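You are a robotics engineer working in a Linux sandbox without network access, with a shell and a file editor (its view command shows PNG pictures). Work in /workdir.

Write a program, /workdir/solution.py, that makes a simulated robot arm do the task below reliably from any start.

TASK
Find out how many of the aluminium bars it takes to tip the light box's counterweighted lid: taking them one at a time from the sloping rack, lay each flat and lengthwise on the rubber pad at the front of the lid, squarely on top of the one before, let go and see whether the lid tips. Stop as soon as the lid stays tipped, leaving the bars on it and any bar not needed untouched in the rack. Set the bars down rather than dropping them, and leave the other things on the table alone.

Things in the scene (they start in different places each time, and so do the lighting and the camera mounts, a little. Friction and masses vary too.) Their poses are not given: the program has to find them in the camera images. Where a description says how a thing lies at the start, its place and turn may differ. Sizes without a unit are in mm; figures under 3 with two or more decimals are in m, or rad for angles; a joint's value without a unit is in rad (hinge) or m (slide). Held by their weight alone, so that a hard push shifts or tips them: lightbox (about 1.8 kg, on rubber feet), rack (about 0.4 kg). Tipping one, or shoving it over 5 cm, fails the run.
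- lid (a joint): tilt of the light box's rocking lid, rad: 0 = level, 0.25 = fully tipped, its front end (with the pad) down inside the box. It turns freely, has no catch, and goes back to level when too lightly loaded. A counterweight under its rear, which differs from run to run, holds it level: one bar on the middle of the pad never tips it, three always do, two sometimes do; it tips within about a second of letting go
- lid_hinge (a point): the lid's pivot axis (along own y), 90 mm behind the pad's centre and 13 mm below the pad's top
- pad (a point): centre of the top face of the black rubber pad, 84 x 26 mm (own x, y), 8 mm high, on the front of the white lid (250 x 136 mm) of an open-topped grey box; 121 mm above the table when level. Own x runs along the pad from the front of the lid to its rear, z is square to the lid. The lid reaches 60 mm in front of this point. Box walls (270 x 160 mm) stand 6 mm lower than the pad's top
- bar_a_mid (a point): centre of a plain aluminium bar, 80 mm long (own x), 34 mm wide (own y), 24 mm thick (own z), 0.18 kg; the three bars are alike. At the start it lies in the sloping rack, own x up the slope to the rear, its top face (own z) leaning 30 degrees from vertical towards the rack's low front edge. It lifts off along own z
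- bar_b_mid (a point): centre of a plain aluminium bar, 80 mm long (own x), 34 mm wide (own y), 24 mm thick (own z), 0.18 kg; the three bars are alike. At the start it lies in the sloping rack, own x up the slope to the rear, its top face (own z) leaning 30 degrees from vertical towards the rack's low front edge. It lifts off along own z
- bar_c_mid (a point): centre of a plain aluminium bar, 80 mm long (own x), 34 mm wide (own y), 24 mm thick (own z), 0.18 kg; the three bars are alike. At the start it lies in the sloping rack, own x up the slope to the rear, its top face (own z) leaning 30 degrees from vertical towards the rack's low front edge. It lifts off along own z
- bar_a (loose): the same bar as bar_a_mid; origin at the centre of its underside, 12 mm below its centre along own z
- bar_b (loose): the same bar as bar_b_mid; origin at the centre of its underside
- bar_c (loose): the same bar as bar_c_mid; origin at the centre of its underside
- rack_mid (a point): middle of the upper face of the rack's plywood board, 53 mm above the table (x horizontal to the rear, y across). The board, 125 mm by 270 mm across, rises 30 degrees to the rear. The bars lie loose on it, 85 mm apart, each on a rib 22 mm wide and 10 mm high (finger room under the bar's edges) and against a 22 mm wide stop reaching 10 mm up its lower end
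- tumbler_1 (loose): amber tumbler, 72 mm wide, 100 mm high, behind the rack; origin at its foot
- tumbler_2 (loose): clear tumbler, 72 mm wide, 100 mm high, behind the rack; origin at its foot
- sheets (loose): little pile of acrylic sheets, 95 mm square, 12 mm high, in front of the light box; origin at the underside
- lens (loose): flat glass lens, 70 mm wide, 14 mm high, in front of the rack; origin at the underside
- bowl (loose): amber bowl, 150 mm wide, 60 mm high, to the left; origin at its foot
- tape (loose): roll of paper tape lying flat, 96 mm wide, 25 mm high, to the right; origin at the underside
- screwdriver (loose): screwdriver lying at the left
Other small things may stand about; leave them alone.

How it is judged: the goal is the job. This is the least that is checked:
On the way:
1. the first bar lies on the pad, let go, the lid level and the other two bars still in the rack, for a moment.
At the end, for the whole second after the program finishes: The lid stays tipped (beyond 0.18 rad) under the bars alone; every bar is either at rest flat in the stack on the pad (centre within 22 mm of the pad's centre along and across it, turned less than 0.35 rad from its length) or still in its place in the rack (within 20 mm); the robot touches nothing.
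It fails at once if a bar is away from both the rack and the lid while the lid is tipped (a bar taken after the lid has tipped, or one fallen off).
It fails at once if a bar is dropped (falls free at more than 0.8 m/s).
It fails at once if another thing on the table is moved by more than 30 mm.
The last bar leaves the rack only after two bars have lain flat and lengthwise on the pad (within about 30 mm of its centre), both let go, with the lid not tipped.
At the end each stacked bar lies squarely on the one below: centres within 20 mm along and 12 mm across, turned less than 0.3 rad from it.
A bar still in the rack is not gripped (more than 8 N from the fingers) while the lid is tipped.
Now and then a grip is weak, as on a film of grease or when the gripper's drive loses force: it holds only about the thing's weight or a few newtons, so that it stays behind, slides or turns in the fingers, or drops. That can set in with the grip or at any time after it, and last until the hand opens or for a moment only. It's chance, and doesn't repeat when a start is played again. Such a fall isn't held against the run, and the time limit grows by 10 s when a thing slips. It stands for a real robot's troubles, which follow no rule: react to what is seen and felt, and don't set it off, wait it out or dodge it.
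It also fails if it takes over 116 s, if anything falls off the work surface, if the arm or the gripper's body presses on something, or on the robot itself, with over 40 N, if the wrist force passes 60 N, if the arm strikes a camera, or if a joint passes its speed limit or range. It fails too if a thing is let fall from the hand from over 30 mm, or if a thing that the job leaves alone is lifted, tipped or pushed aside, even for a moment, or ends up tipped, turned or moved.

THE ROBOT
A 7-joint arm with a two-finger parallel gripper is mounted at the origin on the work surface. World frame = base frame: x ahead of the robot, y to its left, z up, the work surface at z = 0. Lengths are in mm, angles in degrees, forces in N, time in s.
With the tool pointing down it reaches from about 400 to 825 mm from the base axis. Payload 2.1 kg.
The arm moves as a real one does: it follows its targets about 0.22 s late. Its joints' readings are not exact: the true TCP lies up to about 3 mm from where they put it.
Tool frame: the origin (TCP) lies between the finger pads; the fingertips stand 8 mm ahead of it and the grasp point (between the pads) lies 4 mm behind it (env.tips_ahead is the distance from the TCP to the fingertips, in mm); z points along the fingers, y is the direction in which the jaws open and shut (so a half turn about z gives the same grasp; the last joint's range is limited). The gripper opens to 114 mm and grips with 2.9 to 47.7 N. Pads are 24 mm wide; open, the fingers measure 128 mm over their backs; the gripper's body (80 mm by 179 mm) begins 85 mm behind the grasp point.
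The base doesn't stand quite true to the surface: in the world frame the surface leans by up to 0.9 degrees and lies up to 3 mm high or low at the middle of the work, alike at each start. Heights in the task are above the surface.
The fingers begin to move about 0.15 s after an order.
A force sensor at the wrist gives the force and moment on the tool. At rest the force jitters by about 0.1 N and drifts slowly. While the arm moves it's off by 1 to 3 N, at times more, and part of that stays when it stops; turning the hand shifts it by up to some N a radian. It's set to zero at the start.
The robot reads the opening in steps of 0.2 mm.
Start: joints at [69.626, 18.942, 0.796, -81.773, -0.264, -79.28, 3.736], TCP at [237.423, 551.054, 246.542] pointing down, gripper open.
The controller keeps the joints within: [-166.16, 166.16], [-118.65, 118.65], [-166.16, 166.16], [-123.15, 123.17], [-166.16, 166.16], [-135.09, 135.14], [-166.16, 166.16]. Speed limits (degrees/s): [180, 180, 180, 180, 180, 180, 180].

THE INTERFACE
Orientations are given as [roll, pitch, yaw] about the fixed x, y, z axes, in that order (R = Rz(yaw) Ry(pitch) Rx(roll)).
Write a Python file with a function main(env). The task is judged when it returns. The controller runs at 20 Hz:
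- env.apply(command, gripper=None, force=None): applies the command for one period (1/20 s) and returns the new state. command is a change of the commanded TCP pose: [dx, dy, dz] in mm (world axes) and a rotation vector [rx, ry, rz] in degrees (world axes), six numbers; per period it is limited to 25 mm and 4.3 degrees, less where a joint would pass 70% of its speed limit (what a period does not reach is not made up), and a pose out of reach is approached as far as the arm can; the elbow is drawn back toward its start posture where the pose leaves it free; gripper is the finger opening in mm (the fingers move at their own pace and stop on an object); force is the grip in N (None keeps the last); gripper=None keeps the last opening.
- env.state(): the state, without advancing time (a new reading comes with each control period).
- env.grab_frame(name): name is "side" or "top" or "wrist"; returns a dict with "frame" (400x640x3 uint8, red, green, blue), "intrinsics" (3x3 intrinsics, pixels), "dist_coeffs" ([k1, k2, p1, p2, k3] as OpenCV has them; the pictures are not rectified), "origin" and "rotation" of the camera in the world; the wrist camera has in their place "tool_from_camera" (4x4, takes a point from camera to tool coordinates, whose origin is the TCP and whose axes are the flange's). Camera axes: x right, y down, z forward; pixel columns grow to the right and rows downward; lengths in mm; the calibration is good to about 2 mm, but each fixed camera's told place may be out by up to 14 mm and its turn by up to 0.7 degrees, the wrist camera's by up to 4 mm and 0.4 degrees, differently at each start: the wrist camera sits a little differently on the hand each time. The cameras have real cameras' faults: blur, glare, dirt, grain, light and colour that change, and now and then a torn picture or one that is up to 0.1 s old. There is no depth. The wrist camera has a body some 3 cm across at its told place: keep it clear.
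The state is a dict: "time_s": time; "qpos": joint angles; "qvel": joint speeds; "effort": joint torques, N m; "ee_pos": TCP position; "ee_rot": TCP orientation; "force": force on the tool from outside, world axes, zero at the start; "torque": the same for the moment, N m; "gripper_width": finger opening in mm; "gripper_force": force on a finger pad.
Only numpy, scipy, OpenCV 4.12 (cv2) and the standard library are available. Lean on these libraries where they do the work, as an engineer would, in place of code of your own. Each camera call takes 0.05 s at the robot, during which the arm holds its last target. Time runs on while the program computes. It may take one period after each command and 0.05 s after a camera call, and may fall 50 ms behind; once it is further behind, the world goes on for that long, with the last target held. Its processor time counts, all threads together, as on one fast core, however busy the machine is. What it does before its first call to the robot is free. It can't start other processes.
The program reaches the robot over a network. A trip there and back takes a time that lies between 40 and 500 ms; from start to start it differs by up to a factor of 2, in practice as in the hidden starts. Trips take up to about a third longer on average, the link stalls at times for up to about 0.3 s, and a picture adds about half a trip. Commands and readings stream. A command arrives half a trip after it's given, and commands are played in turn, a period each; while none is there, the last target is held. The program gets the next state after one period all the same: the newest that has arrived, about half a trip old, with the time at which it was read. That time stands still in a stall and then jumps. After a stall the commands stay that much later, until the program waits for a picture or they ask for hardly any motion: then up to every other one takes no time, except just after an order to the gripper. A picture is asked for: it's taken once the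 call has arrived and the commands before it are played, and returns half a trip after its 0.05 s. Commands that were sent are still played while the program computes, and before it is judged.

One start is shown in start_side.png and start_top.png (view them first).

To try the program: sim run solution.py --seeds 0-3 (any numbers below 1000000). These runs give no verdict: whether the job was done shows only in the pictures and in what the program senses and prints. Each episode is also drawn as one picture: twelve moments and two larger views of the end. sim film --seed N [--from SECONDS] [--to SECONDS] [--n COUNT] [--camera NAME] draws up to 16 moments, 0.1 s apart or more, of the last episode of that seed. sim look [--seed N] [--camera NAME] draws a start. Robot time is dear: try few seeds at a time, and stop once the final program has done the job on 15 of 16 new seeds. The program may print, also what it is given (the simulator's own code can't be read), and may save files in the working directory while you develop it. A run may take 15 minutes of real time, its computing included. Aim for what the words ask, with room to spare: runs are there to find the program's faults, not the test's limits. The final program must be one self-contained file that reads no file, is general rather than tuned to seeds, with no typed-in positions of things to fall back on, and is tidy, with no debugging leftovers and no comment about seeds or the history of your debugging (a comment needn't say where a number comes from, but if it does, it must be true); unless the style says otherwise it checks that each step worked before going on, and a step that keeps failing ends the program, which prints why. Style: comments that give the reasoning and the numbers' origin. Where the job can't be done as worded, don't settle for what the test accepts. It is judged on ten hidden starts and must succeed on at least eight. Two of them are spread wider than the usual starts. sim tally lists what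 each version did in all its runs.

View /workdir/start_side.png

View /workdir/start_top.png

```bash
cd /workdir; ls -la; sim --help; sim run --help; sim look --help; sim film --help; nproc; python3 -V
```

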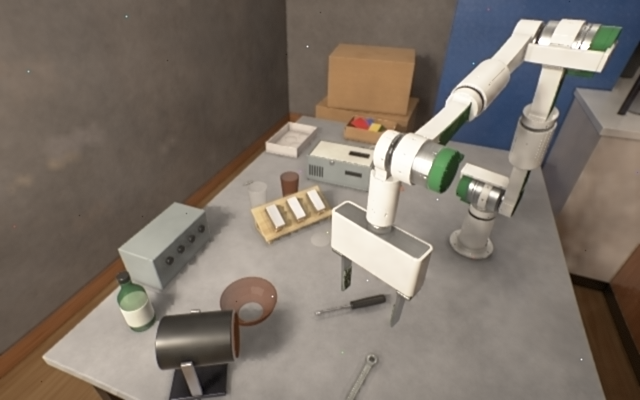

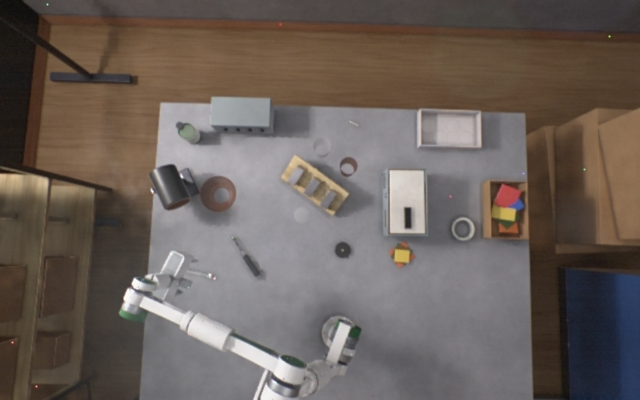

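```text
total 548
drwxr-xr-x  3 agent agent   4096 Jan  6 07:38 .
drwxr-xr-x 23 root  root    4096 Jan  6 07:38 ..
drwxr-xr-x  2 agent agent   4096 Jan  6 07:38 pics
-rw-r--r--  1 agent agent 277418 Jan  1  1970 start_side.png
-rw-r--r--  1 agent agent 268014 Jan  1  1970 start_top.png
usage: sim [-h] {run,look,film,tally} ...

positional arguments:
  {run,look,film,tally}

options:
  -h, --help            show this help message and exit
usage: sim run [-h] [--seeds SEEDS] [--film] program

positional arguments:
  program

options:
  -h, --help     show this help message and exit
  --seeds SEEDS
  --film
usage: sim look [-h] [--seed SEED] [--camera CAMERA]

options:
  -h, --help       show this help message and exit
  --seed SEED
  --camera CAMERA
usage: sim film [-h] [--seed SEED] [--from START] [--to STOP] [--n N]
                [--camera CAMERA]

options:
  -h, --help       show this help message and exit
  --seed SEED
  --from START
  --to STOP
  --n N
  --camera CAMERA
4
Python 3.13.15
```

```bash
cd /workdir; for s in 0 1 2 3 4 5; do sim look --seed $s --camera top; done; sim look --seed 0 --camera wrist; sim look --seed 1; ls -la pics; sim tally; python3 -c "import numpy,scipy,cv2;print(numpy.__version__,scipy.__version__,cv2.__version__)"; python3 -c "import matplotlib"
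```

```text
picture: /workdir/pics/look_1.png
picture: /workdir/pics/look_2.png
picture: /workdir/pics/look_3.png
picture: /workdir/pics/look_4.png
picture: /workdir/pics/look_5.png
picture: /workdir/pics/look_6.png
picture: /workdir/pics/look_7.png
picture: /workdir/pics/look_8.png
total 2216
drwxr-xr-x 2 agent agent   4096 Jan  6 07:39 .
drwxr-xr-x 3 agent agent   4096 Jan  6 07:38 ..
-rw-r--r-- 1 agent agent 238095 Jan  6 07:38 look_1.png
-rw-r--r-- 1 agent agent 253235 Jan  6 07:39 look_2.png
-rw-r--r-- 1 agent agent 390784 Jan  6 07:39 look_3.png
-rw-r--r-- 1 agent agent 292849 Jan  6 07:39 look_4.png
-rw-r--r-- 1 agent agent 240010 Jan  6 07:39 look_5.png
-rw-r--r-- 1 agent agent 241813 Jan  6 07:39 look_6.png
-rw-r--r-- 1 agent agent 292179 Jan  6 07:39 look_7.png
-rw-r--r-- 1 agent agent 294111 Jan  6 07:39 look_8.png
no runs yet
2.3.5 1.16.1 4.12.0
Traceback (most recent call last):
  File "<string>", line 1, in <module>
    import matplotlib
ModuleNotFoundError: No module named 'matplotlib'
```

```bash
cd /workdir; python3 -c "
import cv2,numpy as np
I=[cv2.imread(f'pics/look_{i}.png') for i in range(1,9)]
print([i.shape for i in I])
cv2.imwrite('m.png',np.vstack([np.hstack(I[i:i+2]) for i in (0,2,4,6)]))"
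```

View /workdir/m.png

```text
[(400, 640, 3), (400, 640, 3), (400, 640, 3), (400, 640, 3), (400, 640, 3), (400, 640, 3), (400, 640, 3), (400, 640, 3)]
```

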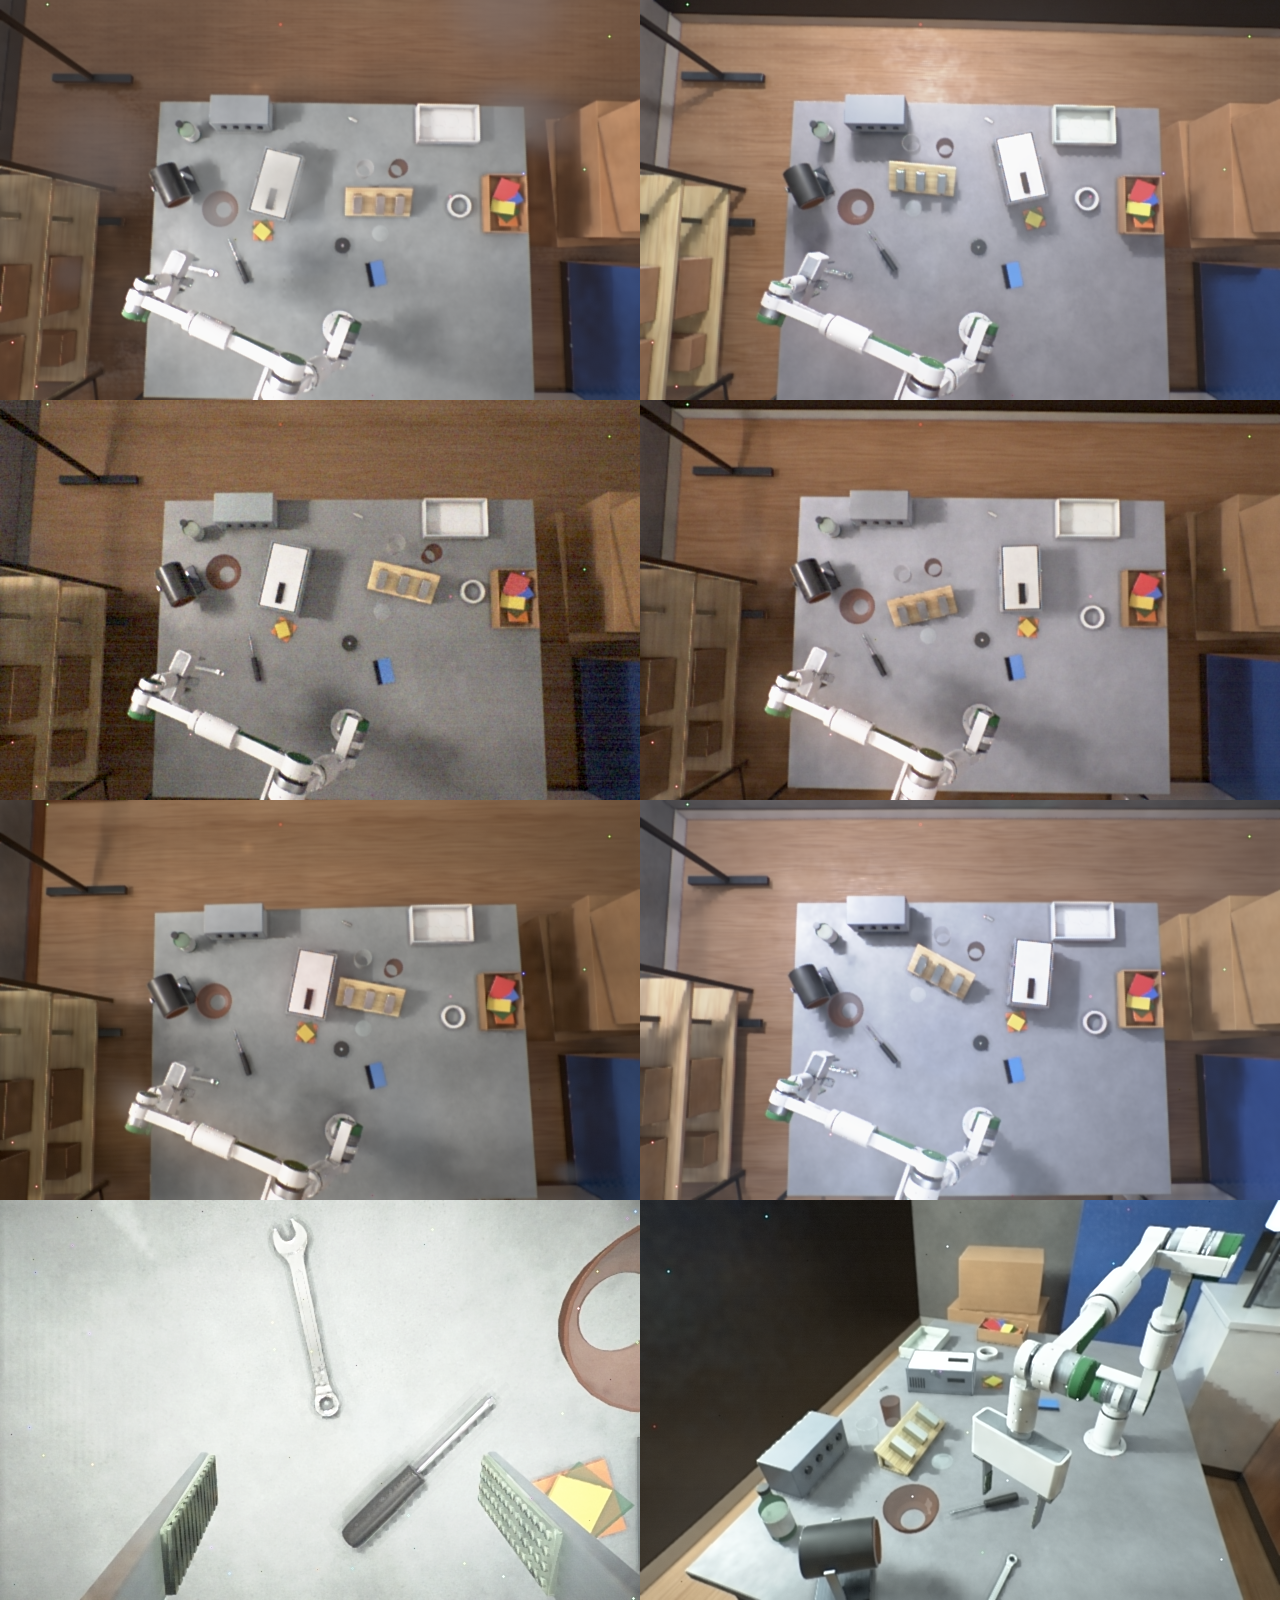

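```bash
cd /workdir; mkdir -p dev; cat > dev/p0.py <<'E'
import numpy as np, pickle, time
def main(env):
    np.set_printoptions(precision=3,suppress=True)
    s=env.state(); print(s, env.tips_ahead, [a for a in dir(env) if not a.startswith('_')])
    out={}
    for n in ('top','side','wrist'):
        f=env.grab_frame(n); out[n]=f
        print(n,{k:v for k,v in f.items() if k!='frame'}, env.state()['time_s'])
    for i in range(30):
        s=env.apply([0,0,5 if i<10 else 0,0,0,0]); print(s['time_s'],s['ee_pos'],s['force'])
    pickle.dump(out,open('/workdir/dev/p0.pkl','wb'))
E
sim run dev/p0.py --seeds 0
```

```text
seed 0: ran (4.32 s)
  peaks (forces smoothed over 0.04 s; joint_speed as a share of its limit): {'wrist_N': 0.5, 'joint_speed': 0.07}
  printed:
    {'time_s': 0.0, 'qpos': array([ 69.686,  18.943,   0.993, -82.018,  -0.002, -79.087,   3.816]), 'qvel': array([ 0.395, -0.018, -0.043,  0.004, -0.298,  0.073,  0.115]), 'effort': array([ -0.13 , -23.822,  -1.023,  10.077,  -0.432,  -0.011,   0.018]), 'ee_pos': array([233.514, 552.096, 244.373]), 'ee_rot': array([-179.684,    0.066,   66.81 ]), 'force': array([0., 0., 0.]), 'torque': array([-0.002, -0.001, -0.003]), 'gripper_force': 0.0, 'gripper_width': 113.55999999999999} 8.0 ['Unreachable', 'apply', 'grab_frame', 'state', 'tips_ahead']
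    top {'intrinsics': array([[390.29,   0.  , 325.39],
           [  0.  , 389.74, 200.27],
           [  0.  ,   0.  ,   1.  ]]), 'dist_coeffs': array([-0.051,  0.059, -0.   ,  0.001, -0.019]), 'origin': array([ 383.041,   61.977, 1653.598]), 'rotation': array([-174.997,    0.057,  -89.692])} 0.325
    side {'intrinsics': array([[356.422,   0.   , 319.5  ],
           [  0.   , 356.422, 199.5  ],
           [  0.   ,   0.   ,   1.   ]]), 'dist_coeffs': array([-0.05,  0.06,  0.  ,  0.  ,  0.  ]), 'origin': array([ 170.74 , 1013.3  ,  833.618]), 'rotation': array([-126.534,   -0.444, -159.565])} 0.7917
    wrist {'intrinsics': array([[439.87,   0.  , 321.76],
           [  0.  , 439.87, 202.41],
           [  0.  ,   0.  ,   1.  ]]), 'dist_coeffs': array([0.108, 0.   , 0.   , 0.   , 0.   ]), 'tool_from_camera': array([[   0.   ,   -0.961,   -0.275,   82.139],
           [   1.   ,    0.001,   -0.001,  -10.615],
           [   0.001,   -0.275,    0.961, -170.608],
           [   0.   ,    0.   ,    0.   ,    1.   ]])} 1.2083
    1.2667 [233.291 552.185 244.363] [ 0.185  0.037 -0.293]
    1.325 [233.283 552.193 244.368] [ 0.017 -0.12  -0.134]
    1.375 [233.276 552.196 244.369] [ 0.176 -0.083 -0.096]
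    1.425 [233.292 552.187 244.374] [ 0.103  0.108 -0.172]
    1.4583 [233.271 552.196 244.364] [ 0.011 -0.089 -0.343]
    1.5083 [233.296 552.186 244.38 ] [ 0.277  0.055 -0.152]
    1.575 [233.279 552.197 244.374] [ 0.171  0.071 -0.03 ]
    1.6 [233.263 552.166 244.384] [ 0.144  0.501 -0.364]
    1.6833 [233.07  550.503 246.103] [-0.263  0.141 -0.807]
    1.7083 [233.169 550.23  247.547] [ 0.104  0.079 -0.578]
    1.775 [233.804 550.486 252.871] [-0.3    0.721 -0.519]
    1.8167 [234.513 550.951 256.769] [-0.116  0.11  -0.637]
    1.875 [235.572 551.703 262.5  ] [-0.009  0.207 -0.199]
    1.9333 [236.303 551.519 268.367] [0.46 0.15 0.04]
    1.9667 [236.759 551.382 271.724] [ 0.441 -0.178 -0.273]
    2.025 [237.431 551.135 277.612] [ 0.242  0.33  -0.462]
    2.075 [237.696 551.073 282.499] [-0.093 -0.061 -0.317]
    2.1167 [237.776 551.157 286.28 ] [-0.454  0.037  0.419]
    2.1833 [237.788 551.241 290.829] [-0.463  0.356  0.062]
    2.2333 [237.73  551.201 292.916] [-0.367  0.377  0.072]
    2.2833 [237.646 551.129 294.202] [-0.259  0.273  0.11 ]
    2.3333 [237.581 551.06  294.961] [-0.053  0.563 -0.116]
    2.375 [237.527 551.032 295.373] [-0.365 -0.047 -0.261]
    2.425 [237.491 551.003 295.703] [-0.29   0.179 -0.357]
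    2.4667 [237.474 550.99  295.883] [-0.117  0.233 -0.254]
    2.525 [237.456 550.996 296.072] [-0.277 -0.011 -0.293]
    2.5833 [237.456 550.997 296.199] [ 0.007  0.143 -0.312]
    2.625 [237.44  550.998 296.262] [-0.015 -0.12  -0.307]
    2.6833 [237.429 551.016 296.339] [-0.124 -0.009 -0.341]
    2.7333 [237.431 551.022 296.394] [-0.155  0.154 -0.398]
seed 0 drawn, picture: /workdir/pics/film_1_0.png
1 run
```

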